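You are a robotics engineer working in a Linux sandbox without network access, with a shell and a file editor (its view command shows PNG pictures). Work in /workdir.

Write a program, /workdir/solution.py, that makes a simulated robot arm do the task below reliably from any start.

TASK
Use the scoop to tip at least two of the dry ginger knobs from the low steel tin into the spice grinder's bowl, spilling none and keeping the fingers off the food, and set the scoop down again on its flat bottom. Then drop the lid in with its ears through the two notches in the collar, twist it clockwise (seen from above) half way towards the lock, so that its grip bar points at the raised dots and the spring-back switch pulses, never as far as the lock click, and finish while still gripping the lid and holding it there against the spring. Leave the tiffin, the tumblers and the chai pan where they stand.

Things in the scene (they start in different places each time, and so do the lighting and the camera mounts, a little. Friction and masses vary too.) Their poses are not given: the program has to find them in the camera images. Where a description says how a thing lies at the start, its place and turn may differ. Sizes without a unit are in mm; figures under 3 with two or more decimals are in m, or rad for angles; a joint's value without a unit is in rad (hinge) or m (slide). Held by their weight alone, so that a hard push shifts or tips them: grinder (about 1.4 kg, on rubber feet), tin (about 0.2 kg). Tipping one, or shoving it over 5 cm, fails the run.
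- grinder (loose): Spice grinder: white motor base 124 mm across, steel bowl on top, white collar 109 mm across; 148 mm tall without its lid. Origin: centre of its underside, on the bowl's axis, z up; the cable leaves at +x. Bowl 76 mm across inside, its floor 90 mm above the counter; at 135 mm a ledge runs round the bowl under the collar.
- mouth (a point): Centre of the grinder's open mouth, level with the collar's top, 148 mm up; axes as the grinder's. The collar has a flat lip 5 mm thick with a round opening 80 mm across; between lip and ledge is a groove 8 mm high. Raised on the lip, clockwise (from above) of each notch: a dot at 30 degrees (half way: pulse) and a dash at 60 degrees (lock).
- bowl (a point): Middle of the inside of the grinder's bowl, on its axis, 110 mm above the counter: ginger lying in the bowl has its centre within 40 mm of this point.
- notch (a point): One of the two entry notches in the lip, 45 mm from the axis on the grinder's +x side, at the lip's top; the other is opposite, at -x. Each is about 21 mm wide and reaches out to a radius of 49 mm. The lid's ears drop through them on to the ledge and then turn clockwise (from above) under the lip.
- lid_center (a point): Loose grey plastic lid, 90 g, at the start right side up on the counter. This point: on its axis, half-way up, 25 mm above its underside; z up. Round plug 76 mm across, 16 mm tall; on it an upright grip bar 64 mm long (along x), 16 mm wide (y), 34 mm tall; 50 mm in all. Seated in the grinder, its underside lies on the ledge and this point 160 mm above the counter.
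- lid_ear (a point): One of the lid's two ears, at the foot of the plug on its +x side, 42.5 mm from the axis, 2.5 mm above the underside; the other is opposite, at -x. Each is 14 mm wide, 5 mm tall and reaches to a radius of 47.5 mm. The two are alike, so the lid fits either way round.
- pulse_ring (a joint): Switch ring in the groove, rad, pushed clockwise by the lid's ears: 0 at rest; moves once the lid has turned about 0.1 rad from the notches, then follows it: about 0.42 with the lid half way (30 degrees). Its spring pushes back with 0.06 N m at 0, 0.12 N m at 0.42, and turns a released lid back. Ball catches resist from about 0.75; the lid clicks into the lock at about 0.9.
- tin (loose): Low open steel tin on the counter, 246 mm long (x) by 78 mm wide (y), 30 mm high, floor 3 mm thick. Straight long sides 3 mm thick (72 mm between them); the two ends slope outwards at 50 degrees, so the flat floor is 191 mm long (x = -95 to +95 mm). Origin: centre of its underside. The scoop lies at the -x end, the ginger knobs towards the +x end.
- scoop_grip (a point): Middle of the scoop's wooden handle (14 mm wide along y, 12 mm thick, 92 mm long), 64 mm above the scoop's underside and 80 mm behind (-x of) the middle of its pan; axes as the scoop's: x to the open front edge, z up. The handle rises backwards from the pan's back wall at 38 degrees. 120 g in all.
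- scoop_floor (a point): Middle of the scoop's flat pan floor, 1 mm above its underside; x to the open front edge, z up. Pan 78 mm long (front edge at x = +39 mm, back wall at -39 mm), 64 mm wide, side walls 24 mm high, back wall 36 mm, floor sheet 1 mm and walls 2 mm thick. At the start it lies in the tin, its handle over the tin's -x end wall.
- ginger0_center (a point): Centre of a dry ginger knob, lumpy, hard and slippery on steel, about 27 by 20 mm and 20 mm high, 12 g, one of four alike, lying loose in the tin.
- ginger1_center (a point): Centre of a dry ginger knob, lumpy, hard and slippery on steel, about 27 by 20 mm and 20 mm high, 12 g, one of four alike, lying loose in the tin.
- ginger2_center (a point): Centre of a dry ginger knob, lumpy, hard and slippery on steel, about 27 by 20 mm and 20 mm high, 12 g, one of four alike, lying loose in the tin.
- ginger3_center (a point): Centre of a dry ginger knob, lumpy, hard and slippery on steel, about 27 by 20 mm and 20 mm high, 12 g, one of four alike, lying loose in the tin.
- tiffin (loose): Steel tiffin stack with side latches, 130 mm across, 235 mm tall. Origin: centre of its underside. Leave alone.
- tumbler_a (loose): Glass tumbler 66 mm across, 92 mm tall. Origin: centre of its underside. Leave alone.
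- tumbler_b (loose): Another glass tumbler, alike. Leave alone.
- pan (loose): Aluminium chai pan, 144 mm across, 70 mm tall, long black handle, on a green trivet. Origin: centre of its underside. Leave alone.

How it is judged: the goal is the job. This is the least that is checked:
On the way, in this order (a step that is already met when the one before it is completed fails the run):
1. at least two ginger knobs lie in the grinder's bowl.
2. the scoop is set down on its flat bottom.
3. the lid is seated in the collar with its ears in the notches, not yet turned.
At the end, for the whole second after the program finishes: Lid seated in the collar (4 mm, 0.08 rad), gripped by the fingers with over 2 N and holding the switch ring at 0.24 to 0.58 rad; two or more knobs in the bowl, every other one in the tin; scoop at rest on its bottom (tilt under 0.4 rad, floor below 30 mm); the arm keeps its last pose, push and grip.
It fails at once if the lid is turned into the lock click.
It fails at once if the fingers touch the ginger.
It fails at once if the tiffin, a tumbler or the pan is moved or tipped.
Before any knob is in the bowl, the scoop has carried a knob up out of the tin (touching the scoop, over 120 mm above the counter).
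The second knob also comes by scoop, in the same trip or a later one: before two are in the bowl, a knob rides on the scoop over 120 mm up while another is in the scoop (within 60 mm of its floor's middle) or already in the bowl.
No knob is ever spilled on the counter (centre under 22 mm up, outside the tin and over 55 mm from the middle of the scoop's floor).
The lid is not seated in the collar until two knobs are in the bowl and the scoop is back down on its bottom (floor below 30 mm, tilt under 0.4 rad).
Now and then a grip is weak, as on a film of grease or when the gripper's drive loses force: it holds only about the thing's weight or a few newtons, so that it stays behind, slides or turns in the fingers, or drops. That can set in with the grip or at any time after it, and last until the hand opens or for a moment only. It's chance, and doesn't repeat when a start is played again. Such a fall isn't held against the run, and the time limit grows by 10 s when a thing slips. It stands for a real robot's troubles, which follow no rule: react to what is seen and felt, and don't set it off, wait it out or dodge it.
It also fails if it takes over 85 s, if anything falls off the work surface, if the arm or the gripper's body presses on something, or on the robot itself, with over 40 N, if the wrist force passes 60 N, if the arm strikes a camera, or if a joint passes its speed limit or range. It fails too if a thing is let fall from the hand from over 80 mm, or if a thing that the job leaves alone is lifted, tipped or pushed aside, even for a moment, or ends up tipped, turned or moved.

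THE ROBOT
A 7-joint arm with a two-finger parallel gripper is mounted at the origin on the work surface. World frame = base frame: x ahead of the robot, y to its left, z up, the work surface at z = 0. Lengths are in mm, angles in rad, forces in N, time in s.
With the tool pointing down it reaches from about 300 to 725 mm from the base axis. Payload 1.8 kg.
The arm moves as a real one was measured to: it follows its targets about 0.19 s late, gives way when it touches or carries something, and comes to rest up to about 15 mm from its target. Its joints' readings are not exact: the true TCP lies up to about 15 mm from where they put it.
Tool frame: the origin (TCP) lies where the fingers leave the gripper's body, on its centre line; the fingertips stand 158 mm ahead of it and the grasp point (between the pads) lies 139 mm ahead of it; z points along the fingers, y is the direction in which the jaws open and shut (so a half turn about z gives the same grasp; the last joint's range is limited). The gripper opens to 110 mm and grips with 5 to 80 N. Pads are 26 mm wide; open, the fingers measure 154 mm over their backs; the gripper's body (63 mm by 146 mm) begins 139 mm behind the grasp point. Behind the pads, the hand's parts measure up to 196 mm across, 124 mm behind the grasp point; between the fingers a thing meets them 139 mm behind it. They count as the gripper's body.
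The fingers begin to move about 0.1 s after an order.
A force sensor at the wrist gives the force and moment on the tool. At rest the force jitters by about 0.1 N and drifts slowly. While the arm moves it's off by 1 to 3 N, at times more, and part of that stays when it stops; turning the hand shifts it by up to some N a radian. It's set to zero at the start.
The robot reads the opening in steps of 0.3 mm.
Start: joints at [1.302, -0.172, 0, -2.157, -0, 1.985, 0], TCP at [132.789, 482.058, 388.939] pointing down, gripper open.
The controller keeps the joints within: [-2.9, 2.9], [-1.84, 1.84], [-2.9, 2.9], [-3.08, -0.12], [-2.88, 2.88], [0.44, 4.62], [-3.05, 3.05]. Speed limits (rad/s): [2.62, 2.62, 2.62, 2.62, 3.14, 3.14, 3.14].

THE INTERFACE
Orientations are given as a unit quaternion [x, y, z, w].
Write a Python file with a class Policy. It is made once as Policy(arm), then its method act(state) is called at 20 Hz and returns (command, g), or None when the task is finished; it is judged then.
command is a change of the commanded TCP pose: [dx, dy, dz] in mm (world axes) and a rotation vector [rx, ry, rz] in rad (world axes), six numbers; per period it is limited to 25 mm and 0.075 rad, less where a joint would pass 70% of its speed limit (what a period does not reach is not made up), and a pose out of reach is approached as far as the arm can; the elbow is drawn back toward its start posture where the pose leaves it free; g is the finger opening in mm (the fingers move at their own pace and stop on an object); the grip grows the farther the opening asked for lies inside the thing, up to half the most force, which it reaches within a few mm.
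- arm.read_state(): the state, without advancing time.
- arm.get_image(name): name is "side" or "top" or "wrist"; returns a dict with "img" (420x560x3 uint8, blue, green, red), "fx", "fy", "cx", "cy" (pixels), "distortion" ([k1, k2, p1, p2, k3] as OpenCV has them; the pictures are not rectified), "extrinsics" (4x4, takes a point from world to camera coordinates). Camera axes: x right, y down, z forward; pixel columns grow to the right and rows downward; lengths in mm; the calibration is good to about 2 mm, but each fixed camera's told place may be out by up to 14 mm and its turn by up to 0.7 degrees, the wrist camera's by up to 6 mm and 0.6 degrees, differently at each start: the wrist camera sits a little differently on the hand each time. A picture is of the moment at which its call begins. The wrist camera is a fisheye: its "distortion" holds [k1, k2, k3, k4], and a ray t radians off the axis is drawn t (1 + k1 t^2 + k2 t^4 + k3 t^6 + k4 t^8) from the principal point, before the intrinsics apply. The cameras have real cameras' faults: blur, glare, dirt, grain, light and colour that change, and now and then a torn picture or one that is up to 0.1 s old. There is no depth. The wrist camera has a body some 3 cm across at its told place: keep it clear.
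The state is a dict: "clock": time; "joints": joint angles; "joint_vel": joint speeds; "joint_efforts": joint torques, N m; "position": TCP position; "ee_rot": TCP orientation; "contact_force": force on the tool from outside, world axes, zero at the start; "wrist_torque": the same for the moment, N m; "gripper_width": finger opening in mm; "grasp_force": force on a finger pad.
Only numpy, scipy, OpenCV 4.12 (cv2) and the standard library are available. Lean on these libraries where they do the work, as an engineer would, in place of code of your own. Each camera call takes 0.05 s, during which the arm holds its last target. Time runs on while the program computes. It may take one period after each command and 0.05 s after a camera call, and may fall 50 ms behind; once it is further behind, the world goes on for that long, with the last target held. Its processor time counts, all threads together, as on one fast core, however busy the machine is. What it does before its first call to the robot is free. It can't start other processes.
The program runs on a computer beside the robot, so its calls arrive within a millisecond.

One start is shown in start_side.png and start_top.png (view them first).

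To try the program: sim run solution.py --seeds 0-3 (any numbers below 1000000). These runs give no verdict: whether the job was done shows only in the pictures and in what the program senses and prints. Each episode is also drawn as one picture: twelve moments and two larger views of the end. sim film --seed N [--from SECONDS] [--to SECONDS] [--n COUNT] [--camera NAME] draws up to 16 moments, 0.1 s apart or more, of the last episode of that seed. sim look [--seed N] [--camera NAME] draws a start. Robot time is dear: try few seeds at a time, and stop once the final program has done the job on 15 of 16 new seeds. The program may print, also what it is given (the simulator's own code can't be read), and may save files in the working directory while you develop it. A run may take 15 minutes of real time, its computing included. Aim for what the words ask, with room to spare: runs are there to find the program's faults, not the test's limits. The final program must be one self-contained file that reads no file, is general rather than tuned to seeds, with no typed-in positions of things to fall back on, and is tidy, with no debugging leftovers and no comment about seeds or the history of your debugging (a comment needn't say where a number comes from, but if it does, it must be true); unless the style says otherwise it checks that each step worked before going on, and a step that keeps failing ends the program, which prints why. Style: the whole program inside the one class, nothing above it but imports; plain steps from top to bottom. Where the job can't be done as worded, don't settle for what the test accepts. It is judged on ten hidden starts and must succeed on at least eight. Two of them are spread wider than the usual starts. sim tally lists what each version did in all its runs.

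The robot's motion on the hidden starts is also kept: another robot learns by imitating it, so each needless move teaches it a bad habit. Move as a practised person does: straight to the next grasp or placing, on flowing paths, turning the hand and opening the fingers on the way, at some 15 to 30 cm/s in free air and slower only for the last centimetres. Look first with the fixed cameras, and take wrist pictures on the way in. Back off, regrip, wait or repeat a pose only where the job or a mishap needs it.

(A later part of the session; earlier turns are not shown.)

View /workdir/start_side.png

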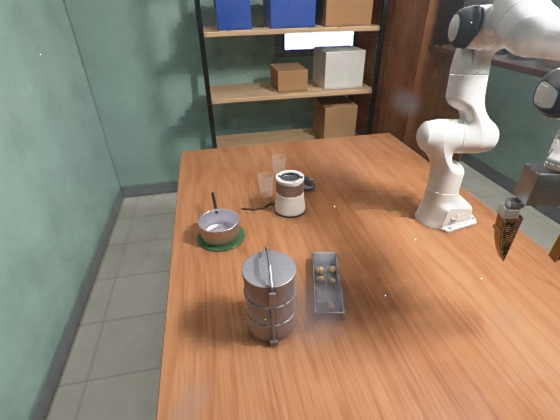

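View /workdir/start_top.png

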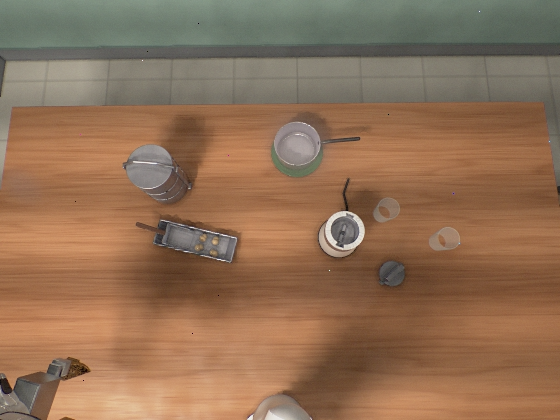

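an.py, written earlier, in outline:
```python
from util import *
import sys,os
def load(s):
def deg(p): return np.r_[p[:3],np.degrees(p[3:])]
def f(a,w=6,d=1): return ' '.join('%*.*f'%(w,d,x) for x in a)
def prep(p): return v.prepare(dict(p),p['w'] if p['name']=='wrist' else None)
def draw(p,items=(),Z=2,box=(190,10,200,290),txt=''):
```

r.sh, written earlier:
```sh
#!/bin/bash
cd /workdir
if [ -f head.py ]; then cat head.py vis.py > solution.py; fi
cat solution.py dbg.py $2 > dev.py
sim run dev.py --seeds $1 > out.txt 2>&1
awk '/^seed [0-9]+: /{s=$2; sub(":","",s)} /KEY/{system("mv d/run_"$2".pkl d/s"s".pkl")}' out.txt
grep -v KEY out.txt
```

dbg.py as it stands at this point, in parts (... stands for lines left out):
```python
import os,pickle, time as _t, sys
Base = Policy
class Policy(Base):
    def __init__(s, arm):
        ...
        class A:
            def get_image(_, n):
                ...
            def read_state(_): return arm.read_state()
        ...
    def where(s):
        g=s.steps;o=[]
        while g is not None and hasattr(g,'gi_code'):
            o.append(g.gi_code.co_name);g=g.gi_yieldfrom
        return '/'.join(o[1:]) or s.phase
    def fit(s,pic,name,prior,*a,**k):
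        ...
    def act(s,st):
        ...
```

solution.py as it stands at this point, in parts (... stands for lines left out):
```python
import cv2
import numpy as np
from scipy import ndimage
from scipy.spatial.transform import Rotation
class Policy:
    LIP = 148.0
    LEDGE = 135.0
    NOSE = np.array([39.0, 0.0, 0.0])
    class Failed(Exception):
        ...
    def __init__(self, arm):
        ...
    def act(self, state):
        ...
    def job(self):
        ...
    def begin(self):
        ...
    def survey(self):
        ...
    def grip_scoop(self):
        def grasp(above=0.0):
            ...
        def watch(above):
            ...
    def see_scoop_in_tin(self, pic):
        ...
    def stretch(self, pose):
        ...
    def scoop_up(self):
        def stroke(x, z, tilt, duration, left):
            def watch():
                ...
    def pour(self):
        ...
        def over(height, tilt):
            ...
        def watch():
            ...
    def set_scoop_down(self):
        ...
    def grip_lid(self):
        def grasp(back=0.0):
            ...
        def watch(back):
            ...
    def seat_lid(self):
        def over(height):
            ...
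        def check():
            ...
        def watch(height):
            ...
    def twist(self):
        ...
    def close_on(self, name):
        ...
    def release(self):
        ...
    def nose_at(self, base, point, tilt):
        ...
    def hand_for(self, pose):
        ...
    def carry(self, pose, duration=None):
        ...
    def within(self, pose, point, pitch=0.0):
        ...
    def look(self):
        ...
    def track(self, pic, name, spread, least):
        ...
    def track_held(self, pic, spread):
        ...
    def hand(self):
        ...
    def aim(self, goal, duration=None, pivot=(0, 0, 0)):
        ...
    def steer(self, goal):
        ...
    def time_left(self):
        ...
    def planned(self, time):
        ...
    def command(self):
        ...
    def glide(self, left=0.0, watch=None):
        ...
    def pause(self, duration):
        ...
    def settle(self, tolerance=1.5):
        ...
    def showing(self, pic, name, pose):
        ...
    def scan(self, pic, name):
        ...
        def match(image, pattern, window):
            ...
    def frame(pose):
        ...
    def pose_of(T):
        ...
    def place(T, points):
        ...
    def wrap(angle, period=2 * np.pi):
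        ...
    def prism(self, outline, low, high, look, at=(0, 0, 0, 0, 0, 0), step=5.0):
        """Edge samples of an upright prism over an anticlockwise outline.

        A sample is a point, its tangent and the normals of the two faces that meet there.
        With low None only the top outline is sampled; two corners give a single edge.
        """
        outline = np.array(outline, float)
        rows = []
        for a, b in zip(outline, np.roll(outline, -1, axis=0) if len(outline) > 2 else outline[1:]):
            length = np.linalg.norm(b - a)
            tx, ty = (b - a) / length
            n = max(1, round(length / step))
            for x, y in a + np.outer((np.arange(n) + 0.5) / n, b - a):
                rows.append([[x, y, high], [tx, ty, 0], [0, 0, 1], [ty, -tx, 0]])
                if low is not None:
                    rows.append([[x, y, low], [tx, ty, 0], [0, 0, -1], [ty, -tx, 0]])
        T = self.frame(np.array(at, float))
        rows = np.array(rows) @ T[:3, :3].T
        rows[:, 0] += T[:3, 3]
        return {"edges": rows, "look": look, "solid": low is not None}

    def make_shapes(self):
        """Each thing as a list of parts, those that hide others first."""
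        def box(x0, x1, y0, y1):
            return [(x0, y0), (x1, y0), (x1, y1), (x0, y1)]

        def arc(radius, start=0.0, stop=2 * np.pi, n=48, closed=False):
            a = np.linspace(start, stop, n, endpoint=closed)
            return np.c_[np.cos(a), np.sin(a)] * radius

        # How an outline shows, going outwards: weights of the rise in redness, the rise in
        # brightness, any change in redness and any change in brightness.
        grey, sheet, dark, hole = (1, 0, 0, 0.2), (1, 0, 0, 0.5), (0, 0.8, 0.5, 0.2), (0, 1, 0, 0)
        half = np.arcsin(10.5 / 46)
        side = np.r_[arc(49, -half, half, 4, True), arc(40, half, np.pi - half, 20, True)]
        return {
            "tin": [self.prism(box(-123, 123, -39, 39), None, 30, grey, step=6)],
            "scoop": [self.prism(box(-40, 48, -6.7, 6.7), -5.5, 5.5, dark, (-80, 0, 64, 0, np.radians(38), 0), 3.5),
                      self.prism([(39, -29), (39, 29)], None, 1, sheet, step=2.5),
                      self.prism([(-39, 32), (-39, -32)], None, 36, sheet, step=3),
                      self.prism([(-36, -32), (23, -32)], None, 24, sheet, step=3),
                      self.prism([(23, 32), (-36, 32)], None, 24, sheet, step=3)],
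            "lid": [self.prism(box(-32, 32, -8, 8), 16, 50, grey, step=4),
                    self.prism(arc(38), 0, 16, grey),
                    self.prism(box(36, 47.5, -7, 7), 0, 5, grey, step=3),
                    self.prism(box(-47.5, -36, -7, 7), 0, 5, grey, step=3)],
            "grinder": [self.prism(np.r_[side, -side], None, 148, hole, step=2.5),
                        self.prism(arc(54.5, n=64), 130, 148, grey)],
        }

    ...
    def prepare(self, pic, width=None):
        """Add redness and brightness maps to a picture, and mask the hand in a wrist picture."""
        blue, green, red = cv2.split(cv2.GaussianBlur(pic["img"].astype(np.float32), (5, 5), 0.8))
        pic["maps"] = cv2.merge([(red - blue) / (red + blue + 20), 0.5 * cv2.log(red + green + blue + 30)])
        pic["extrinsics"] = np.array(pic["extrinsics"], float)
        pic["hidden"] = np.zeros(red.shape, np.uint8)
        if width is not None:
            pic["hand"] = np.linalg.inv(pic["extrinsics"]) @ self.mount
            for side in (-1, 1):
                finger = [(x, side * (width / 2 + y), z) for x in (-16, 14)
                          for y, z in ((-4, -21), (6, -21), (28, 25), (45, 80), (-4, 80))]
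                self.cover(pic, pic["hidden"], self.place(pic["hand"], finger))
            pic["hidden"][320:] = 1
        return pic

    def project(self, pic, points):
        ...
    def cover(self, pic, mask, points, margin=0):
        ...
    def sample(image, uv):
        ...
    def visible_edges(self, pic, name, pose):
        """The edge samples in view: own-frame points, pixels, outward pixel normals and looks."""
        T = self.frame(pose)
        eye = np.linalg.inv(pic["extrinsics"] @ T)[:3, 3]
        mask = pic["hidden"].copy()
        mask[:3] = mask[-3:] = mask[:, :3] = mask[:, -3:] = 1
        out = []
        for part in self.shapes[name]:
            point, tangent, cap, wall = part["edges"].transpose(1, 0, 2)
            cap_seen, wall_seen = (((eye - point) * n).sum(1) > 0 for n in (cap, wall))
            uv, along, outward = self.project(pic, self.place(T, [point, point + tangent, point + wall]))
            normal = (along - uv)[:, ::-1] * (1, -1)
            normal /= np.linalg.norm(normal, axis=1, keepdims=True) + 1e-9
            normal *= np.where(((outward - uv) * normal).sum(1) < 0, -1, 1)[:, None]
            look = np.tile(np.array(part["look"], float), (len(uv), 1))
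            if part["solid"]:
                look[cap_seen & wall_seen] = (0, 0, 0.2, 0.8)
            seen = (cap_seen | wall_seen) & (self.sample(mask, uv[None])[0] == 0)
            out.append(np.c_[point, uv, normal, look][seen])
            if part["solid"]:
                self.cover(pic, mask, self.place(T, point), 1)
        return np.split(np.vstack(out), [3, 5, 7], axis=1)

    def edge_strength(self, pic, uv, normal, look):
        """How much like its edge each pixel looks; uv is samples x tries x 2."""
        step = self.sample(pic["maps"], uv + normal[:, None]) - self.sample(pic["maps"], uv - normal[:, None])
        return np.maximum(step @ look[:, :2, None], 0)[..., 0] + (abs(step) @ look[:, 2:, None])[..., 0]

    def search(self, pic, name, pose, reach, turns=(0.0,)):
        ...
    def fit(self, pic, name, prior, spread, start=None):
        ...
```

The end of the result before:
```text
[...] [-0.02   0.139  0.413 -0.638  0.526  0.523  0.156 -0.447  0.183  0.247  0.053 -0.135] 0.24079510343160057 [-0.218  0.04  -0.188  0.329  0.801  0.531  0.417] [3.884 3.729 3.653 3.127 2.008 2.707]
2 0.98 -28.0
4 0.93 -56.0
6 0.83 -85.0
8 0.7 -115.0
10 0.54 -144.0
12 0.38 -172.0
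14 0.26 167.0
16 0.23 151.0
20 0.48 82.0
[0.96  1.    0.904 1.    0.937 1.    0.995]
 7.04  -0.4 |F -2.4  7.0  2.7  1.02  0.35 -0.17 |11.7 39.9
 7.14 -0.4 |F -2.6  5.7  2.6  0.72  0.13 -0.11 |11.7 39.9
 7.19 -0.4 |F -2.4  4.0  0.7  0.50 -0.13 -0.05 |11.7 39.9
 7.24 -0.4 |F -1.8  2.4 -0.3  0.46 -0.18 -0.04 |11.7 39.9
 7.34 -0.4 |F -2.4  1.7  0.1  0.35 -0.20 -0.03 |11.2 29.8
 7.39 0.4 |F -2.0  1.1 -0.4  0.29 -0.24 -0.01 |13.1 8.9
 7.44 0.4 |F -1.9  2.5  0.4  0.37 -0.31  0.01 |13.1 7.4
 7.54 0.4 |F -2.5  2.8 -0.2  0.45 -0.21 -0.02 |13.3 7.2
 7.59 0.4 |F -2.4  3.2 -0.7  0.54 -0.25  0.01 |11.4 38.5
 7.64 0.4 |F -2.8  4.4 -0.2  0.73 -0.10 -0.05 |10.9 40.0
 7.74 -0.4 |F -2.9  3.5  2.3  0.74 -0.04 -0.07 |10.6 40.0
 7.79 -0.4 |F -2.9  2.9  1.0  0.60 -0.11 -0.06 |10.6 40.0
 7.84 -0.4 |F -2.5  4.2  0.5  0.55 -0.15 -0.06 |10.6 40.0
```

```bash
cd /workdir; rm head.py; cat > solution.py <<'E'
"""Scoop ginger into the spice grinder, fit its lid and hold it at the pulse position."""
import cv2
import numpy as np
from scipy import ndimage
from scipy.spatial.transform import Rotation


class Policy:
    """The job is a generator of arm orders; act() hands out one per period.

    Lengths are in mm. A pose is [x, y, z, yaw, pitch, roll], and positive pitch dips the +x end.
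    The hand's frame lies at the grasp point, with x towards the wrist camera and z up the fingers.
    The scoop's frame lies in the middle of its handle; the other things' frames under their centres.
    Things are found roughly with the fixed cameras. The wrist camera then measures the thing in
    the hand and its destination together, so that the errors of arm and camera mount cancel.
    """

    LIP, LEDGE = 148.0, 135.0                   # heights in the grinder's collar
    NOSE = np.array([119.0, 0.0, -64.0])        # the scoop's front edge, in the scoop's frame
    PULSE = np.radians(30)                      # from the notches to the dots
    OPEN, SHUT = 44.0, 0.0
    FIRM = 20.0                                 # a sound grip presses harder than this, N
    TRIES = 4

    class Failed(Exception):
        """The job can't go on."""

    class Slipped(Exception):
        """The thing in the hand has to be gripped anew."""

    def __init__(self, arm):
        cv2.setNumThreads(1)
        self.arm = arm
        self.shapes = self.make_shapes()
        self.steps = self.job()

    def act(self, state):
        self.state = state
        try:
            return next(self.steps, None)
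        except self.Failed as reason:
            print("Stopped:", reason)
            return None

    # ------------------------------------------------------------------- the job

    def job(self):
        self.begin()
        self.survey()
        yield from self.with_regrips(self.fill_grinder, self.recover_scoop)
        yield from self.with_regrips(self.pulse_grinder, self.recover_lid)
        print(f"Done: {self.in_bowl} knobs in the bowl, lid held at {np.degrees(self.turned()):.0f} degrees.")

    def with_regrips(self, work, recover):
        for _ in range(self.TRIES):
            try:
                yield from work()
                return
            except self.Slipped as reason:
                print(f"{self.state['clock']:.1f} s: {reason}")
                self.guarded = self.wary = False
                self.halt()
                yield from recover()
        raise self.Failed("the grip keeps slipping")

    def fill_grinder(self):
        if self.in_bowl >= 2 and self.scoop_lies_flat():
            return
        yield from self.grip_scoop()
        strokes = 0
        while self.in_bowl < 2:
            strokes += 1
            if strokes > self.TRIES:
                raise self.Failed("can't get two knobs into the bowl")
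            if strokes > 1 or not self.in_tin(self.held_pose()):
                yield from self.enter_tin()
            load = yield from self.scoop_up()
            if load + self.in_bowl >= 2 or (load and strokes > 1):
                yield from self.pour(load)
        yield from self.set_scoop_down()

    def pulse_grinder(self):
        yield from self.grip_lid()
        if not self.seated():
            yield from self.seat_lid()
        yield from self.twist_lid()

    def begin(self):
        self.target = self.hand()
        self.goal = self.pose_of(self.target)
        self.moves, self.time, self.arrival = [], 0.0, 0.0
        self.history = [(self.state["clock"], self.goal)]
        self.error, self.trim, self.trimming, self.drag = np.zeros(6), np.zeros(6), np.ones(6), np.zeros(7)
        self.opening = self.state["gripper_width"]
        self.held, self.guarded, self.wary, self.off_centre = None, False, False, 0.0
        self.poses, self.seen, self.in_bowl = {}, set(), 0
        self.mount = np.array(self.arm.get_image("wrist")["extrinsics"]) @ self.hand()

    def survey(self):
        """Find tin, scoop, grinder and lid from above, or from the side where glare hides them."""
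        top, side = (self.prepare(self.arm.get_image(name)) for name in ("top", "side"))
        for name, sure, least in (("tin", 0.65, 0.55), ("grinder", 0.55, 0.45), ("lid", 0.75, 0.0)):
            score, pose = self.scan(top, name)
            pic = top
            if score < sure:
                other = self.scan(side, name)
                if other[0] > score:
                    (score, pose), pic = other, side
            if score < least:
                raise self.Failed(f"can't find the {name}")
            if name == "tin":
                tin = self.fit(pic, name, pose, (5, 5, 0, 0.05, 0, 0))[0]
                ends = [tin + (0, 0, 0, turn, 0, 0) for turn in (0, np.pi)]
                scoops = [self.search(pic, "scoop", self.within(end, (-131, 0, 67)), 10) for end in ends]
                k = int(scoops[1][0] > scoops[0][0])
                self.poses["tin"], self.poses["scoop"] = ends[k], scoops[k][1]
            else:
                self.poses[name] = self.search(pic, name, pose, 4, np.radians(np.arange(-90, 90, 10)))[1]

    # ----------------------------------------------------------------- the scoop

    def grip_scoop(self):
        """Take the handle with the hand leaning back, so that the wrist camera sees past the pan."""
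        def grasp(above):
            return self.within(self.within(self.poses["scoop"], (0, -self.off_centre, above)), (0, 0, 0), lean)

        for lean in np.radians(np.arange(-15, 11, 5)):
            if self.stretch(grasp(85)) < 675:
                break
        yield from self.reach("scoop", grasp, 85, self.see_scoop)
        yield from self.close_on("scoop", self.see_scoop)
        self.off_centre = self.grip[1, 3]

    def see_scoop(self, pic):
        if "tin" not in self.seen or self.in_tin(self.poses["scoop"]):
            before, first = self.poses["tin"], "tin" not in self.seen
            if not self.track(pic, "tin"):
                return False
            tin = self.poses["tin"]
            if first:
                for name in ("scoop", "grinder", "lid"):
                    self.poses[name] = self.poses[name] + np.r_[(tin - before)[:3], 0, 0, 0]
            x, y, _, yaw, _, _ = self.relative(tin, self.poses["scoop"])
            resting = self.pose_of(self.frame(tin) @ self.frame([x, y, 67, yaw, 0, 0]))
            if first:
                resting = self.within(tin, (-131, 0, 67))
            turns = np.radians((0,) if "scoop" in self.seen else (-3, 0, 3))
            self.poses["scoop"] = self.search(pic, "scoop", resting, 6 if "scoop" in self.seen else 12, turns)[1]
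            self.seen.add("scoop")
            return self.track(pic, "scoop", (5, 5, 0, 0.05, 0, 0))
        return self.track(pic, "scoop", (5, 5, 2, 0.05, 0.03, 0.01))

    def enter_tin(self):
        """Come in nose first at the near end, so that every knob lies ahead of the pan."""
        def at(x, z, tilt):
            return lambda: self.nose_at(self.poses["tin"], (x, 0, z), tilt)

        scoop = self.held_pose()
        clear = self.poses["tin"][2] + 64 + 60
        if scoop[2] < clear:
            yield from self.carry(lambda: np.r_[scoop[:2], clear, scoop[3:]], 0.8, 0.3)
        self.seen.discard("tin")
        yield from self.carry(at(-68, 70, 10), None, 0.3)
        yield from self.carry(at(-68, 40, 33), 0.8, 0.0, "tin")
        if "tin" not in self.seen:
            raise self.Failed("can't see the tin")
        yield from self.carry(at(-68, 4, 33), 0.8, 0.1, "tin")
        yield from self.carry(at(-6, 3, 1.5), 1.2, 0.2, "tin")

    def scoop_up(self):
        """Sweep the knobs against the far slope and tilt them back into the pan. Returns their number.

        The edge leaves the slope half way up, so a knob still ahead of it drops back into the tin.
        """
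        def at(x, z, tilt):
            return lambda: self.nose_at(self.poses["tin"], (x, 0, z), tilt)

        self.wary = True
        x = self.relative(self.poses["tin"], self.held_pose())[0] + self.NOSE[0]
        self.trimming[[2, 4]] = 0
        yield from self.carry(at(min(x + 25, 96), 2, 1.5), 0.7, 0.5, "tin")
        yield from self.carry(at(96, 2, 1.5), 1.4, 0.0, "tin")
        self.trimming[:] = 1
        yield from self.carry(at(106, 15, -8), 0.8, 0.2, "tin")
        yield from self.carry(at(98, 42, -25), 0.9, -0.1, "tin")
        return self.count_in_pan(self.look())

    def pour(self, load):
        """Carry the scoop nose-up to the mouth and tip it about its front edge."""
        def at(x, above, tilt):
            return lambda: self.nose_at(np.r_[self.poses["grinder"][:3], heading, 0, 0], (x, 0, self.LIP + above), tilt)

        heading = self.poses["tin"][3]
        lifted = self.nose_at(self.poses["tin"], (98, 0, self.LIP + 36), -20)
        yield from self.carry(lambda: lifted, 1.1, 0.45)
        self.wary = False
        yield from self.carry(at(-15, 32, -18), None, 0.6)
        yield from self.carry(None, None, 0.1, "grinder")
        yield from self.make_sure("grinder", lambda pic: self.track(pic, "grinder"))
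        yield from self.carry(at(-15, 11, 5), 0.9, 0.3, "grinder")
        for tilt in (42, 55):
            yield from self.carry(at(-15, 7, tilt), 1.4 if tilt == 42 else 0.6, -0.2, "grinder")
            left = self.count_in_pan(self.look())
            if not left:
                break
        else:
            raise self.Failed("a knob sticks in the scoop")
        self.in_bowl += load
        yield from self.carry(at(-45, 30, 15), 0.8, 0.4)

    def set_scoop_down(self):
        """Lay the scoop on the counter alongside the tin, on the robot's side and clear of the grinder."""
        spot = self.parking_spot()
        above = np.r_[spot[:2], max(self.held_pose()[2] - 50, spot[2] + 60), spot[3:]]
        yield from self.carry(lambda: above, None, 0.7)
        yield from self.carry(lambda: spot + (0, 0, 14, 0, 0, 0), 1.1, 0.3)
        if not (yield from self.press(spot - (0, 0, 14, 0, 0, 0), 1.0, 2.5)):
            raise self.Slipped("the scoop hasn't met the counter")
        yield from self.release()
        if not (self.track(self.look(), "scoop", (3, 3, 2, 0.03, 0.05, 0.03)) and self.scoop_lies_flat()):
            raise self.Slipped("the scoop doesn't lie flat")

    def parking_spot(self):
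        tin = self.poses["tin"] * (1, 1, 1, 1, 0, 0)
        side = np.sign(self.relative(tin, np.zeros(6))[1])
        for x in range(50, -130, -20):
            pan = self.within(tin, (x, 115 * side, 0))
            if all(np.linalg.norm((pan - self.poses[name])[:2]) > 165 for name in ("grinder", "lid")):
                break
        return self.within(pan, (-80, 0, 64))

    def in_tin(self, scoop):
        x, y, z, yaw, pitch, _ = self.relative(self.poses["tin"], scoop)
        return -150 < x < 0 and abs(y) < 20 and z < 80 and abs(yaw) < 0.2 and abs(pitch) < 0.2

    def scoop_lies_flat(self):
        scoop = self.poses["scoop"]
        return self.within(scoop, (80, 0, -64))[2] - self.poses["tin"][2] < 15 and np.hypot(*scoop[4:]) < 0.2

    def recover_scoop(self):
        """Lay down a scoop that is still between the fingers; look for one that has dropped."""
        if self.held and self.state["gripper_width"] > 6:
            self.see_held(self.look())
            tin, scoop = self.poses["tin"], self.held_pose()
            x, y, _ = self.place(np.linalg.inv(self.frame(tin)) @ self.frame(scoop), self.NOSE)
            if -20 < x < 125 and abs(y) < 12:
                flat = self.nose_at(tin, (min(x, 88), 0, 3), 0)
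            else:
                flat = self.parking_spot()
                self.aim(self.goal + (0, 0, 30, 0, 0, 0), 0.5)
                yield from self.glide(0.1)
                self.aim(np.r_[flat[:2], self.goal[2], flat[3], self.goal[4:]])
                yield from self.glide(0.2)
                self.see_held(self.look())
            yield from self.lay_flat(flat)
            yield from self.release()
            if self.see_scoop(self.look()):
                return
        yield from self.release()
        yield from self.find_again("scoop", [self.poses["tin"][2] + 65])

    def lay_flat(self, flat):
        """Put the nose down first, then swing the handle down about it, as a loose grip allows."""
        nose = self.within(flat, self.NOSE)
        droop = np.degrees(self.relative(flat, self.held_pose())[4])
        if droop > 8:
            lean = self.goal[4]
            for tilt in np.linspace(droop, 0, 4):
                self.aim(np.r_[self.nose_at(nose, (0, 0, -1), tilt)[:3], flat[3], lean, 0], None)
                yield from self.glide(0.0 if tilt in (droop, 0) else 0.25)
            self.grip = np.linalg.inv(self.frame(self.goal)) @ self.frame(flat)
        else:
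            self.aim(self.hand_for(flat))
        yield from self.glide(-0.25)

    # ------------------------------------------------------------------- the lid

    def grip_lid(self):
        """Grip the bar, whichever way round needs least turning from here to the notches."""
        def grasp(above):
            lid = self.poses["lid"]
            level = np.r_[lid[:3], yaw + self.wrap(lid[3] - yaw, np.pi), 0, 0]
            return self.within(level, (0, -self.off_centre, 43 + above))

        def see(pic):
            return self.track(pic, "lid")

        middle = (self.goal[3] + self.notch_yaw()) / 2
        if np.linalg.norm((self.goal - self.poses["lid"])[:2]) < 60:
            middle = self.goal[3]
        yaw = middle + self.wrap(self.poses["lid"][3] - middle, np.pi)
        above = max(self.poses["grinder"][2] + self.LIP + 5 - self.poses["lid"][2], 60)
        try:
            yield from self.reach("lid", grasp, above, see)
        except self.Failed:
            yield from self.find_again("lid", [self.poses["grinder"][2]])
            yield from self.reach("lid", grasp, above, see)
        self.poses["lid"][3] = grasp(0)[3]
        yield from self.close_on("lid", see)

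    def notch_yaw(self):
        """Of the two ways the lid fits, the one that keeps the last joint mid-range."""
        x, y, _, yaw, _, _ = self.poses["grinder"]
        bearing = np.arctan2(y, x)
        return bearing + self.wrap(yaw - bearing, np.pi)

    def over_mouth(self, height, turn=0.0, shift=(0, 0)):
        grinder = self.poses["grinder"]
        return np.r_[grinder[:2] + shift, grinder[2] + height, self.notch_yaw() - turn, 0, 0]

    def seated(self):
        x, y, z = (self.held_pose() - self.poses["grinder"])[:3]
        return np.hypot(x, y) < 10 and z < self.LEDGE + 6

    def turned(self):
        return self.wrap(self.notch_yaw() - self.held_pose()[3], np.pi)

    def seat_lid(self):
        """Line the ears up with the notches by sight, and lower the lid until it is felt to land."""
        lid = self.held_pose()
        lifted = np.r_[lid[:2], self.poses["grinder"][2] + self.LIP + 28, lid[3], 0, 0]
        self.wary = True
        yield from self.carry(lambda: lifted, None, 0.5)
        self.wary = False
        yield from self.carry(lambda: self.over_mouth(self.LIP + 28), None, 0.7)
        yield from self.carry(None, None, 0.4, "grinder")
        for shift in ((0, 0), (0, 0), (2, 0), (-2, 0), (0, 2), (0, -2)):
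            yield from self.carry(lambda: self.over_mouth(self.LIP + 7, 0, shift), 0.7, -0.2, "grinder")
            yield from self.settle(0.8)
            landed = yield from self.press(self.over_mouth(self.LEDGE - 12, 0, shift), 1.2, 3.5)
            pic = self.look()
            self.see_held(pic)
            self.track(pic, "grinder")
            if landed and self.seated():
                return
            print(f"{self.state['clock']:.1f} s: the lid has caught on the lip")
            self.trimming[:] = 1
        raise self.Failed("the lid won't go through the notches")

    def twist_lid(self):
        """Turn the lid about its own axis to the dots, and check by sight that it is there."""
        self.wary = True
        self.trimming[:] = (0, 0, 0, 1, 0, 0)
        for _ in range(self.TRIES):
            lid = self.pose_of(self.frame(self.goal) @ self.grip)
            rest = self.PULSE - self.turned()
            self.aim(self.hand_for(lid - (0, 0, 0, rest, 0, 0)), 0.4 + abs(rest), self.grip[:3, 3])
            yield from self.glide(-0.4)
            pic = self.look()
            self.see_held(pic)
            self.track(pic, "grinder")
            if self.state["grasp_force"] < self.FIRM:
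                raise self.Slipped("the grip on the lid is weak")
            if not self.seated():
                raise self.Slipped("the lid has left its seat")
            if abs(self.turned() - self.PULSE) < np.radians(4):
                return
        raise self.Failed("the lid won't turn to the dots")

    def recover_lid(self):
        """Put a lid that is still between the fingers back down; look for one that has dropped."""
        grinder = self.poses["grinder"]
        if self.held and self.state["gripper_width"] > 6:
            self.see_held(self.look())
            lid = self.held_pose()
            if self.seated():
                self.aim(self.hand_for(self.over_mouth(self.LEDGE, 0.1)))
            elif np.linalg.norm((lid - grinder)[:2]) < 60:
                self.aim(self.hand_for(self.over_mouth(self.LIP)))
            else:
                self.aim(self.hand_for(self.poses["lid"]))
            yield from self.glide(-0.25)
            yield from self.release()
            if self.track(self.look(), "lid"):
                return
        yield from self.release()
        yield from self.find_again("lid", grinder[2] + np.array([0, self.LEDGE + 6]))

    # ------------------------------------------------------------------ handling

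    def reach(self, name, grasp, above, see):
        """Open the fingers and bring them round a thing, steering by wrist pictures on the way in."""
        def watch(height):
            if see(self.look()):
                self.steer(grasp(height))

        self.opening = self.OPEN
        if np.linalg.norm((self.goal - grasp(0))[:3]) > 25 or abs(self.wrap(self.goal[3] - grasp(0)[3])) > 0.3:
            hover = grasp(above)
            if self.goal[2] < hover[2] - 40:
                self.aim(np.r_[self.goal[:2], hover[2], self.goal[3:]], 0.9)
                yield from self.glide(0.5)
            self.aim(hover)
            yield from self.glide(0.9)
            yield from self.glide(0.35, lambda: watch(above))
            yield from self.make_sure(name, see)
        self.aim(grasp(0), 0.6 + np.linalg.norm((self.goal - grasp(0))[:3]) / 160)
        yield from self.glide(0.3, lambda: watch(0))
        yield from self.settle(2.5)

    def make_sure(self, name, see):
        for _ in range(8):
            if name in self.seen:
                return
            yield from self.pause(0.1)
            see(self.look())
        raise self.Failed(f"the wrist camera can't see the {name}")

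    def close_on(self, name, see):
        self.opening = self.SHUT
        for _ in range(16):
            yield from self.tick()
            if self.state["grasp_force"] > 1.5 * self.FIRM:
                break
        self.held, self.weak_for, self.unseen = name, 0.0, 0
        pic = self.look()
        see(pic)
        self.first_grip = self.grip = np.linalg.inv(pic["hand"]) @ self.frame(self.poses[name])
        if not 7 < self.state["gripper_width"] < 22:
            raise self.Slipped(f"the fingers have missed the {name}")
        if self.state["grasp_force"] < self.FIRM:
            raise self.Slipped(f"the grip on the {name} is weak")
        self.guarded = True

    def release(self):
        if self.held:
            self.poses[self.held] = self.held_pose()
        self.held, self.guarded, self.wary, self.opening = None, False, False, self.OPEN
        self.halt(self.pose_of(self.hand()))
        yield from self.pause(0.3)
        self.trimming[:] = 1

    def carry(self, where, duration, left, target=None):
        """Move the held thing to where() until `left` seconds before it arrives (None: as before).

        On the way, wrist pictures follow how it sits in the hand and where the target thing is.
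        """
        def watch():
            pic = self.look()
            self.see_held(pic)
            if target:
                self.track(pic, target)
            self.steer(self.hand_for(self.where()))

        if where:
            self.where = where
            pivot = self.place(self.grip, self.NOSE if self.held == "scoop" else np.zeros(3))
            self.aim(self.hand_for(where()), duration, pivot)
        yield from self.glide(left, watch, 3 if target else 6)

    def press(self, pose, duration, force):
        """Lower the held thing towards a pose until it is felt to land. Returns whether it did."""
        self.trimming[2] = 0
        self.aim(self.hand_for(pose), duration)
        felt = []
        while self.time < self.arrival + 0.4:
            felt.append(self.state["contact_force"][2])
            if len(felt) > 4 and min(felt[-2:]) > np.median(felt[:-2]) + force:
                self.halt()
                return True
            yield from self.tick()
        return False

    def find_again(self, name, heights):
        """Rise and look about with the wrist camera for a thing that isn't where it was thought to be."""
        self.aim(np.r_[self.goal[:2], self.poses["tin"][2] + 270, self.goal[3], -0.15, 0])
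        yield from self.glide(-0.2)
        pic = self.look()
        trials = []
        for z in heights:
            if name == "lid":
                around, reach = self.scan(pic, name, z)[1], 6
                turns = np.arange(-90, 90, 10)
            else:
                around, reach = np.r_[self.poses[name][:2], z, self.poses[name][3], 0, 0], 150
                turns = np.arange(-180, 180, 6)
            start = self.search(pic, name, around, reach, np.radians(turns), 2 if name == "lid" else 4)[1]
            trials.append(self.fit(pic, name, start, (8, 8, 8, 0.1, 0.05, 0.05)))
        pose, share = max(trials, key=lambda trial: trial[1])
        if share < 0.4:
            raise self.Failed(f"can't find the {name} lying upright")
        self.poses[name] = pose
        self.seen.add(name)

    def held_pose(self):
        return self.pose_of(self.hand() @ self.grip)

    def hand_for(self, pose):
        return self.pose_of(self.frame(pose) @ np.linalg.inv(self.grip))

    def nose_at(self, base, point, tilt):
        """The scoop's pose with its front edge at a point in a frame, tilted nose-down by degrees."""
        return self.within(self.within(base, point, np.radians(tilt)), -self.NOSE)

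    # -------------------------------------------------------------------- motion

    def hand(self):
        T = np.eye(4)
        T[:3, :3] = Rotation.from_quat(self.state["ee_rot"]).as_matrix() * (1, -1, -1)
        T[:3, 3] = self.state["position"] - 139 * T[:3, 2]
        return T

    def stretch(self, pose):
        """How far the wrist is from the shoulder in a pose of the hand; the arm is straight at 719."""
        x, y, z = self.within(pose, (0, 0, 330))[:3]
        return np.hypot(np.hypot(x, y) - 88, z - 333)

    def aim(self, goal, duration=None, pivot=(0, 0, 0)):
        """Start a smooth move of the hand to a new goal. It adds to moves under way, so paths flow."""
        goal = np.array(goal, float)
        bearing = np.arctan2(goal[1], goal[0])
        goal[3] = bearing + self.wrap(goal[3] - bearing)
        change = goal - self.goal
        if duration is None:
            duration = 0.45 + max(np.linalg.norm(change[:3]) / 230, np.linalg.norm(change[3:]) / 1.0)
        self.moves = [move for move in self.moves if move[0] + move[1] > self.time]
        self.moves.append((self.time, duration, self.goal, goal, np.array(pivot, float)))
        self.goal, self.arrival = goal, self.time + duration

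    def steer(self, goal):
        """Correct the goal of the move under way."""
        arrival = self.arrival
        self.aim(goal, np.clip(arrival - self.time, 0.4, 0.7))
        self.arrival = arrival

    def halt(self, pose=None):
        """Give up the moves under way, and stay where the plan is now or ease back to a pose."""
        self.goal, self.moves, self.arrival = self.planned(), [], self.time
        if pose is not None:
            self.aim(pose, 0.2)

    def planned(self):
        pose = self.goal.copy()
        for start, duration, a, b, pivot in self.moves:
            s = 0.5 - 0.5 * np.cos(np.pi * min((self.time - start) / duration, 1))
            pose -= (1 - s) * (b - a)
            if pivot.any():
                arms = Rotation.from_euler("ZYX", [a[3:], b[3:], (a + s * (b - a))[3:]]).apply(pivot)
                pose[:3] += (1 - s) * arms[0] + s * arms[1] - arms[2]
        return pose

    def glide(self, left, watch=None, every=3):
        """Go on until `left` seconds before the latest move ends, calling watch() now and then."""
        ticks = 0
        while self.time < self.arrival - left:
            if watch and ticks % every == 1:
                watch()
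            ticks += 1
            yield from self.tick()

    def pause(self, duration):
        for _ in range(round(duration * 20)):
            yield from self.tick()

    def settle(self, tolerance):
        yield from self.glide(-0.15)
        for _ in range(14):
            if np.linalg.norm(self.error[:2]) < tolerance and abs(self.error[2]) < 3:
                break
            yield from self.tick()

    def tick(self):
        """One period: send the order, then feel whether the grip still holds."""
        yield self.command(), self.opening
        if self.guarded:
            self.weak_for = self.weak_for + 0.05 if self.state["grasp_force"] < self.FIRM else 0.0
            if self.state["gripper_width"] < 6:
                raise self.Slipped(f"the {self.held} has left the fingers")
            if self.wary and self.weak_for > 0.27:
                raise self.Slipped(f"the grip on the {self.held} has gone weak")

    def command(self):
        """The step to the planned pose, with allowance for friction and feedback on what is left."""
        clock = self.state["clock"]
        period = np.clip(clock - self.history[-1][0], 0.05, 0.1)
        self.time += period
        plan = self.planned()
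        allowance = self.friction(self.frame(self.history[-1][1]), self.frame(plan))
        self.history = self.history[-12:] + [(clock, plan)]

        # The arm runs late, so it is compared with the plans of the last third of a second.
        times, plans = zip(*self.history)
        sent = (np.searchsorted(times, clock - np.arange(0.075, 0.35, 0.05)) - 1).clip(0)
        self.error = np.array(plans)[sent].mean(0) - self.pose_of(self.hand())
        self.error[3] = self.wrap(self.error[3])
        unit = np.array([1, 1, 1, 0.004, 0.004, 0.004])
        error = self.error.clip(-6 * unit, 6 * unit)
        self.trim = (self.trim + 2.5 * period * self.trimming * error).clip(-30 * unit, 30 * unit)
        wanted = self.frame(plan + self.trim + 0.3 * error)
        wanted[:3, :3] = Rotation.from_rotvec(allowance[3:]).as_matrix() @ wanted[:3, :3]
        wanted[:3, 3] += allowance[:3]

        tcp = self.place(self.target, (0, 0, 139))
        shift = self.place(wanted, (0, 0, 139)) - tcp
        turn = Rotation.from_matrix(wanted[:3, :3] @ self.target[:3, :3].T).as_rotvec()
        part = 1 / max(1, np.linalg.norm(shift) / 24, np.linalg.norm(turn) / 0.074)
        self.target[:3, :3] = Rotation.from_rotvec(part * turn).as_matrix() @ self.target[:3, :3]
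        self.target[:3, 3] = tcp + part * shift - 139 * self.target[:3, 2]
        return np.r_[shift, turn] * part

    def friction(self, before, after):
        """Each joint trails by a small angle in its direction of travel. Returns the hand's offset for that."""
        links = zip((0, 0, 0, 82.5, -82.5, 0, 88), (333, 0, 316, 0, 384, 0, 0), (0, -1, 1, 1, -1, 1, 1))
        T, columns = np.eye(4), []
        for (a, d, twist), angle in zip(links, self.state["joints"]):
            T = T @ self.frame([a, 0, 0, 0, 0, twist * np.pi / 2]) @ self.frame([0, 0, d, angle, 0, 0])
            columns.append(np.r_[np.cross(T[:3, 2], after[:3, 3] - T[:3, 3]), T[:3, 2]])
        jacobian = np.array(columns).T
        step = np.r_[after[:3, 3] - before[:3, 3], Rotation.from_matrix(after[:3, :3] @ before[:3, :3].T).as_rotvec()]
        self.drag = (self.drag + np.linalg.pinv(jacobian) @ step / 0.005).clip(-1, 1)
        return jacobian @ (self.drag * np.radians([0.1, 0.12, 0.1, 0.1, 0.65, 0.35, 0.55]))

    # -------------------------------------------------------------------- seeing

    def look(self):
        return self.prepare(self.arm.get_image("wrist"), self.state["gripper_width"])

    def prepare(self, pic, width=None):
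        """Add redness and brightness maps to a picture, and mask the hand in a wrist picture."""
        blue, green, red = cv2.split(cv2.GaussianBlur(pic["img"].astype(np.float32), (5, 5), 0.8))
        pic["maps"] = cv2.merge([(red - blue) / (red + blue + 20), 0.5 * cv2.log(red + green + blue + 30)])
        pic["extrinsics"] = np.array(pic["extrinsics"], float)
        pic["hidden"] = np.zeros(red.shape, np.uint8)
        if width is not None:
            pic["hand"] = np.linalg.inv(pic["extrinsics"]) @ self.mount
            for side in (-1, 1):
                finger = [(x, side * (width / 2 + y), z) for x in (-16, 14)
                          for y, z in ((-4, -21), (6, -21), (28, 25), (45, 80), (-4, 80))]
                self.cover(pic, pic["hidden"], self.place(pic["hand"], finger))
            pic["hidden"][320:] = 1
        return pic

    def behind_held(self, pic):
        """The picture with the held thing masked too."""
        pic = dict(pic, hidden=pic["hidden"].copy())
        parts = [part["edges"][:, 0] for part in self.shapes[self.held]]
        for points in parts if self.held == "lid" else [np.vstack(parts)]:
            self.cover(pic, pic["hidden"], self.place(pic["hand"] @ self.grip, points), 3)
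        return pic

    def track(self, pic, name, spread=None):
        """Update a thing's pose from a wrist picture. Returns whether it was seen."""
        usual, least, turns = {"tin": ((6, 6, 3, 0.04, 0.005, 0.003), 0.6, (-4, 0, 4)),
                               "scoop": (None, 0.3, range(-12, 13, 4)),
                               "grinder": ((5, 5, 2, 0.05, 0, 0), 0.4, range(-90, 90, 10)),
                               "lid": ((6, 6, 3, 0.05, 0, 0), 0.4, range(-90, 90, 10))}[name]
        if self.held and name == "grinder":
            pic = self.behind_held(pic)
        pose, share = self.poses[name], 0.0
        if name in self.seen:
            pose, share = self.fit(pic, name, pose, spread or usual)
        if share < least:
            start = self.search(pic, name, self.poses[name], 12 if name in self.seen else 40)[1]
            if name not in self.seen:
                start = self.search(pic, name, start, 4, np.radians(turns))[1]
            pose, share = self.fit(pic, name, start, spread or usual)
        if share >= least:
            self.poses[name] = pose
            self.seen.add(name)
        return share >= least

    def see_held(self, pic):
        """Measure how the held thing sits in the hand."""
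        prior, last = (self.pose_of(pic["hand"] @ grip) for grip in (self.first_grip, self.grip))
        spread = (1.5, 1.5, 1, 0.02, 0.03, 0.003) if self.held == "scoop" else (2, 2, 1.5, 0.02, 0.005, 0.003)
        pose, share = self.fit(pic, self.held, prior, spread, last)
        if share < 0.35:
            slid = [self.within(self.within(last, (0, 0, -drop)), (0, 0, 0), np.radians(pitch))
                    for drop in (0, 7, 14) for pitch in range(-12, 76 if self.held == "scoop" else 13, 4)]
            start = max((self.search(pic, self.held, trial, 4) for trial in slid), key=lambda found: found[0])[1]
            pose, share = self.fit(pic, self.held, start, (4, 4, 4, 0.02, 0.1, 0.003))
            if share >= 0.35:
                self.first_grip = np.linalg.inv(pic["hand"]) @ self.frame(pose)
        self.unseen = self.unseen + 1 if share < 0.35 else 0
        if not self.unseen:
            self.grip = np.linalg.inv(pic["hand"]) @ self.frame(pose)
        sag = self.pose_of(self.grip)[4]
        if self.guarded and (sag > 0.7 if self.held == "scoop" else abs(sag) > 0.2):
            raise self.Slipped(f"the {self.held} has turned in the fingers")

    def count_in_pan(self, pic):
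        """Knobs in the scoop, by the area that is redder than its steel."""
        x, y = np.mgrid[45:112.0, -27:28]
        points = self.place(pic["hand"] @ self.grip, np.dstack([x, y, 0 * x - 54]))
        redness = self.sample(pic["maps"], self.project(pic, points))[..., 0]
        ginger = (redness > np.percentile(redness, 25) + 0.1).astype(np.uint8)
        return round(cv2.morphologyEx(ginger, cv2.MORPH_OPEN, np.ones((5, 5), np.uint8)).sum() / 370)

    def scan(self, pic, name, floor=0.0):
        """Match a thing's plan view, grey on wood, all over the counter. Returns a score and a pose."""
        x, y = np.meshgrid(np.arange(200, 860, 4.0), np.arange(-660, 660, 4.0), indexing="ij")
        u, v = np.mgrid[-140:141:4, -140:141:4] if name == "tin" else np.mgrid[-68:69:4, -68:69:4]
        r = np.hypot(u, v)
        height = floor + (self.LIP if name == "grinder" else 20)
        uv = self.project(pic, np.dstack([x, y, 0 * x + height]))
        redness, light = cv2.split(self.sample(pic["maps"], uv))

        def match(image, pattern, window):
            window = (window / window.sum()).astype(np.float32)
            pattern = pattern - (pattern * window).sum()
            kernel = (pattern * window / np.sqrt((pattern ** 2 * window).sum())).astype(np.float32)
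            variance = cv2.filter2D(image ** 2, -1, window) - cv2.filter2D(image, -1, window) ** 2
            return cv2.filter2D(image, -1, kernel) / np.sqrt(abs(variance) + 0.01 ** 2)

        yaws = np.radians(np.arange(0, 180, 10)) if name == "tin" else [0.0]
        if name == "tin":
            boxes = [(abs(u * np.cos(a) + v * np.sin(a)), abs(v * np.cos(a) - u * np.sin(a))) for a in yaws]
            scores = [match(-redness, (a < 123) & (b < 41), (a < 138) & (b < 58)) for a, b in boxes]
        elif name == "grinder":
            scores = [(match(light, (r > 40) & (r < 54), (r > 26) & (r < 64))
                       + match(-redness, r < 54, (r > 42) & (r < 68))) / 2]
        else:
            tin = self.place(np.linalg.inv(self.frame(self.poses["tin"])), np.dstack([x, y, 0 * x]))
            scores = [match(-redness, r < 40, r < 58) * ((abs(tin[..., 0]) > 165) | (abs(tin[..., 1]) > 75))]
        in_view = cv2.remap(pic["hidden"], *cv2.split(uv.astype(np.float32)), cv2.INTER_NEAREST, borderValue=1) == 0
        scores = np.array(scores) * in_view
        k, i, j = np.unravel_index(scores.argmax(), scores.shape)
        return scores.max(), np.array([x[i, j], y[i, j], floor, yaws[k], 0, 0])

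    def search(self, pic, name, pose, reach, turns=(0.0,), step=2):
        """The best of some level shifts and turns of a pose, by how its edges show. Returns score and pose."""
        grid = np.arange(-(reach // step), reach // step + 1) * float(step)
        shifts = np.stack(np.meshgrid(grid, grid), -1).reshape(-1, 2)
        best = (0.0, pose)
        for turn in turns:
            trial = pose + (0, 0, 0, turn, 0, 0)
            point, uv, normal, look = self.visible_edges(pic, name, trial)
            if len(uv) < 25:
                continue
            world = self.place(self.frame(trial), point)
            per_mm = np.stack([self.project(pic, world + d) - uv for d in np.eye(3)[:2]], 1)
            strength = self.edge_strength(pic, uv[:, None] + shifts @ per_mm, 1.5 * normal, look)
            score = (strength / (strength + 0.08)).mean(0)
            if score.max() > best[0]:
                best = (score.max(), trial + np.r_[shifts[score.argmax()], 0, 0, 0, 0])
        return best

    def fit(self, pic, name, prior, spread, start=None):
        """Pull a shape on to the picture's edges. Returns its pose and the share of its edges found."""
        pose = np.array(prior if start is None else start, float)
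        prior = np.r_[prior[:3], pose[3] + self.wrap(prior[3] - pose[3]), prior[4:]]
        spread = np.array(spread, float) + 1e-6
        offsets = np.arange(-9, 9.1, 0.5)
        nudges = np.array([0.1, 0.1, 0.1, 0.001, 0.001, 0.001])
        for windows in ((5, 4, 3), (3, 2, 2), (1.5, 1.5, 1.5)):
            point, uv, normal, look = self.visible_edges(pic, name, pose)
            if len(uv) < 25:
                return pose, 0.0
            strength = self.edge_strength(pic, uv[:, None] + offsets[:, None] * normal[:, None], normal, look)
            peaks = strength * (strength >= ndimage.maximum_filter1d(strength, 3, axis=1))
            peaks[:, [0, -1]] = 0
            J = np.stack([((self.project(pic, self.place(self.frame(pose + d), point)) - uv) * normal).sum(1)
                          for d in np.diag(nudges)], 1) / nudges * spread
            rows, change = np.arange(len(uv)), np.zeros(6)
            for window in windows:
                expected = J @ change
                k = (peaks * np.exp(-0.5 * ((offsets - expected[:, None]) / window) ** 2)).argmax(1)
                k = k.clip(1, len(offsets) - 2)
                before, top, after = (strength[rows, k + i] for i in (-1, 0, 1))
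                found = offsets[k] + np.clip(0.25 * (after - before) / (2 * top - before - after + 1e-6), -0.5, 0.5)
                weight = top ** 2 / (top ** 2 + 0.04 ** 2) / (1 + (2 * (found - expected) / window) ** 2) ** 2
                change = np.linalg.solve(J.T * weight @ J + np.eye(6), J.T @ (weight * found) + (prior - pose) / spread)
            pose = pose + change * spread
        return pose, np.mean((abs(found - J @ change) < 1.2) & (top > 0.025))

    def visible_edges(self, pic, name, pose):
        """The edge samples in view: own-frame points, pixels, outward pixel normals and looks."""
        T = self.frame(pose)
        eye = np.linalg.inv(pic["extrinsics"] @ T)[:3, 3]
        mask = pic["hidden"].copy()
        mask[:3] = mask[-3:] = mask[:, :3] = mask[:, -3:] = 1
        out = []
        for part in self.shapes[name]:
            point, tangent, cap, wall = part["edges"].transpose(1, 0, 2)
            cap_seen, wall_seen = (((eye - point) * n).sum(1) > 0 for n in (cap, wall))
            uv, along, outward = self.project(pic, self.place(T, [point, point + tangent, point + wall]))
            normal = (along - uv)[:, ::-1] * (1, -1)
            normal /= np.linalg.norm(normal, axis=1, keepdims=True) + 1e-9
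            normal *= np.where(((outward - uv) * normal).sum(1) < 0, -1, 1)[:, None]
            look = np.tile(np.array(part["look"], float), (len(uv), 1))
            if part["solid"]:
                look[cap_seen & wall_seen] = (0, 0, 0.2, 0.8)
            seen = (cap_seen | wall_seen) & (self.sample(mask, uv[None])[0] == 0)
            out.append(np.c_[point, uv, normal, look][seen])
            if part["solid"]:
                self.cover(pic, mask, self.place(T, point), 1)
        return np.split(np.vstack(out), [3, 5, 7], axis=1)

    def edge_strength(self, pic, uv, normal, look):
        """How much like its edge each pixel looks; uv is samples x tries x 2."""
        step = self.sample(pic["maps"], uv + normal[:, None]) - self.sample(pic["maps"], uv - normal[:, None])
        return np.maximum(step @ look[:, :2, None], 0)[..., 0] + (abs(step) @ look[:, 2:, None])[..., 0]

    def project(self, pic, points):
        q = self.place(pic["extrinsics"], points)
        r = np.hypot(q[..., 0], q[..., 1]) + 1e-9
        k = pic["distortion"]
        if len(k) == 4:
            t = np.arctan2(r, q[..., 2])
            scale = t * np.polyval([k[3], k[2], k[1], k[0], 1], t * t) / r
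        else:
            scale = np.polyval([k[4], k[1], k[0], 1], np.minimum((r / q[..., 2]) ** 2, 1.2)) / q[..., 2]
        return q[..., :2] * scale[..., None] * (pic["fx"], pic["fy"]) + (pic["cx"], pic["cy"])

    def cover(self, pic, mask, points, margin=0):
        hull = cv2.convexHull(np.round(self.project(pic, points)).astype(np.int32))
        cv2.fillConvexPoly(mask, hull, 1)
        if margin:
            cv2.polylines(mask, [hull], True, 1, 2 * margin)

    @staticmethod
    def sample(image, uv):
        uv = uv.astype(np.float32)
        return cv2.remap(image, uv[..., 0], uv[..., 1], cv2.INTER_LINEAR, borderMode=cv2.BORDER_REPLICATE)

    # -------------------------------------------------------------------- shapes

    def make_shapes(self):
        """Each thing as a list of parts, those that hide others first."""
        def box(x0, x1, y0, y1):
            return [(x0, y0), (x1, y0), (x1, y1), (x0, y1)]

        def arc(radius, start, stop, n):
            angles = np.linspace(start, stop, n)
            return np.c_[np.cos(angles), np.sin(angles)] * radius

        def circle(radius, n):
            return arc(radius, 0, 2 * np.pi, n + 1)[:-1]

        # How an outline shows, going outwards: weights of the rise in redness, the rise in
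        # brightness, any change in redness and any change in brightness.
        grey, sheet, dark, hole = (1, 0, 0, 0.2), (1, 0, 0, 0.5), (0, 0.8, 0.5, 0.2), (0, 1, 0, 0)
        notch = np.arcsin(10.5 / 46)
        half_mouth = np.r_[arc(49, -notch, notch, 4), arc(40, notch, np.pi - notch, 20)]
        pan = (80, 0, -64, 0, 0, 0)
        return {
            "tin": [self.prism(box(-123, 123, -39, 39), None, 30, grey, 6)],
            "scoop": [self.prism(box(-40, 48, -6.7, 6.7), -5.5, 5.5, dark, 3.5, (0, 0, 0, 0, np.radians(38), 0)),
                      self.prism([(39, -29), (39, 29)], None, 1, sheet, 2.5, pan),
                      self.prism([(-39, 32), (-39, -32)], None, 36, sheet, 3, pan),
                      self.prism([(-36, -32), (23, -32)], None, 24, sheet, 3, pan),
                      self.prism([(23, 32), (-36, 32)], None, 24, sheet, 3, pan)],
            "lid": [self.prism(box(-32, 32, -8, 8), 16, 50, sheet, 4),
                    self.prism(circle(38, 64), 0, 16, sheet, 4),
                    self.prism(box(36, 47.5, -7, 7), 0, 5, sheet, 3),
                    self.prism(box(-47.5, -36, -7, 7), 0, 5, sheet, 3)],
            "grinder": [self.prism(np.r_[half_mouth, -half_mouth], None, self.LIP, hole, 2.5),
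                        self.prism(circle(54.5, 80), 130, self.LIP, grey, 5)],
        }

    def prism(self, outline, low, high, look, step, at=(0, 0, 0, 0, 0, 0)):
        """Edge samples of an upright prism over an anticlockwise outline.

        A sample is a point, its tangent and the normals of the two faces that meet there.
        With low None only the top outline is sampled; two corners give a single edge.
        """
        outline = np.array(outline, float)
        rows = []
        for a, b in zip(outline, np.roll(outline, -1, axis=0) if len(outline) > 2 else outline[1:]):
            length = np.linalg.norm(b - a)
            tx, ty = (b - a) / length
            n = max(1, round(length / step))
            for x, y in a + np.outer((np.arange(n) + 0.5) / n, b - a):
                rows.append([[x, y, high], [tx, ty, 0], [0, 0, 1], [ty, -tx, 0]])
                if low is not None:
                    rows.append([[x, y, low], [tx, ty, 0], [0, 0, -1], [ty, -tx, 0]])
        T = self.frame(at)
        rows = np.array(rows) @ T[:3, :3].T
        rows[:, 0] += T[:3, 3]
        return {"edges": rows, "look": look, "solid": low is not None}

    # ------------------------------------------------------------------ geometry

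    @staticmethod
    def frame(pose):
        T = np.eye(4)
        T[:3, :3] = Rotation.from_euler("ZYX", pose[3:]).as_matrix()
        T[:3, 3] = pose[:3]
        return T

    @staticmethod
    def pose_of(T):
        return np.r_[T[:3, 3], Rotation.from_matrix(T[:3, :3]).as_euler("ZYX")]

    @staticmethod
    def place(T, points):
        return np.asarray(points) @ T[:3, :3].T + T[:3, 3]

    @staticmethod
    def wrap(angle, period=2 * np.pi):
        return (angle + period / 2) % period - period / 2

    def within(self, pose, point, pitch=0.0):
        """The pose at a point given in another pose's frame, pitched there."""
        return self.pose_of(self.frame(pose) @ self.frame(np.r_[point, 0, pitch, 0]))

    def relative(self, base, pose):
        return self.pose_of(np.linalg.inv(self.frame(base)) @ self.frame(pose))
E
cat > t5.py <<'E'
from an import *
import time
for fn in sorted(glob.glob('d/g*.pkl')):
    D=pickle.load(open(fn,'rb'));v.poses={}
    class A:
        def get_image(s,n): return dict(D[n][0])
    v.arm=A();t=time.process_time()
    try: v.survey()
    except v.Failed as e: print(e)
    t=time.process_time()-t
    print(*['%s %s'%(n,f(deg(p)[[0,1,3]],4,0)) for n,p in v.poses.items()],'%.2f'%t,[('%.2f'%v.scan(v.prepare(dict(D[c][0])),n)[0]) for n in ('tin','grinder','lid') for c in ('top','side')])
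E
python3 t5.py
sed -i "s/return '\/'.join(o\[1:\]) or s.phase/return '\/'.join([x for x in o if x not in ('job','with_regrips','fill_grinder','pulse_grinder','glide','tick','carry')]) or s.phase/" dbg.py
time ./r.sh 4-7 | grep -v drawn
```

```text
tin  502  195  278 scoop  491  329  -82 grinder  584 -150  -30 lid  514 -272  -40 1.39 ['0.81', '0.82', '0.77', '0.61', '0.93', '0.58']
tin  519  235  259 scoop  542  369 -101 grinder  606  -46    0 lid  556 -284   10 1.27 ['0.82', '0.78', '0.77', '0.58', '0.92', '0.58']
tin  541  252  254 scoop  580  388 -106 grinder  586  -80  -20 lid  674 -278   50 1.26 ['0.77', '0.78', '0.76', '0.63', '0.93', '0.77']
tin  475  226  258 scoop  500  352 -102 grinder  482   -8  -20 lid  534 -362  -50 1.54 ['0.87', '0.83', '0.74', '0.72', '0.93', '0.62']
tin  517  327  268 scoop  523  460  -92 grinder  464   16   30 lid  544 -344  -40 1.91 ['0.85', '0.81', '0.76', '0.69', '0.92', '0.78']
tin  500  215  253 scoop  544  346 -107 grinder  546    2  -10 lid  530 -348   60 1.70 ['0.79', '0.71', '0.71', '0.57', '0.92', '0.78']
tin  493  282  281 scoop  465  408  -79 grinder  506   48  -20 lid  540 -370   10 1.87 ['0.84', '0.80', '0.82', '0.62', '0.93', '0.72']
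tin  504  249  263 scoop  513  379  -97 grinder  574  -62  -10 lid  374 -342  -30 1.30 ['0.79', '0.79', '0.78', '0.65', '0.93', '0.77']
tin  520  114  265 scoop  530  253  -95 grinder  452 -124   20 lid  558 -276  -30 1.24 ['0.76', '0.66', '0.76', '0.64', '0.93', '0.83']
tin  591  279  283 scoop  560  413  -77 grinder  620  -64   20 lid  506 -276   50 1.68 ['0.79', '0.69', '0.77', '0.58', '0.92', '0.79']
tin  439  175  258 scoop  465  301 -102 grinder  436 -198  -30 lid  380 -448  -20 2.01 ['0.79', '0.74', '0.30', '0.58', '0.74', '0.62']
tin  480  155  281 scoop  455  287  -79 grinder  598  -96  -20 lid  430 -224  -70 1.51 ['0.88', '0.81', '0.78', '0.63', '0.93', '0.77']
seed 4: ran (33.94 s, 0.44 s of it while the program computed)
  peaks (forces smoothed over 0.04 s; joint_speed as a share of its limit): {'wrist_N': 8.38, 'joint_speed': 0.41}
  printed:
    21.9 s: the lid has left the fingers
    Done: 6 knobs in the bowl, lid held at 30 degrees.
seed 5: ran (29.12 s, 0.32 s of it while the program computed)
  peaks (forces smoothed over 0.04 s; joint_speed as a share of its limit): {'wrist_N': 7.12, 'joint_speed': 0.41}
  printed:
    Done: 4 knobs in the bowl, lid held at 29 degrees.
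seed 6: ran (30.49 s, 0.64 s of it while the program computed)
  peaks (forces smoothed over 0.04 s; joint_speed as a share of its limit): {'wrist_N': 6.78, 'joint_speed': 0.45}
  printed:
    Done: 2 knobs in the bowl, lid held at 29 degrees.
seed 7: ran (28.78 s, 0.33 s of it while the program computed)
  peaks (forces smoothed over 0.04 s; joint_speed as a share of its limit): {'wrist_N': 7.96, 'joint_speed': 0.53}
  printed:
    Done: 3 knobs in the bowl, lid held at 29 degrees.
4 run

real	4m43.535s
user	0m0.117s
sys	0m0.089s
```

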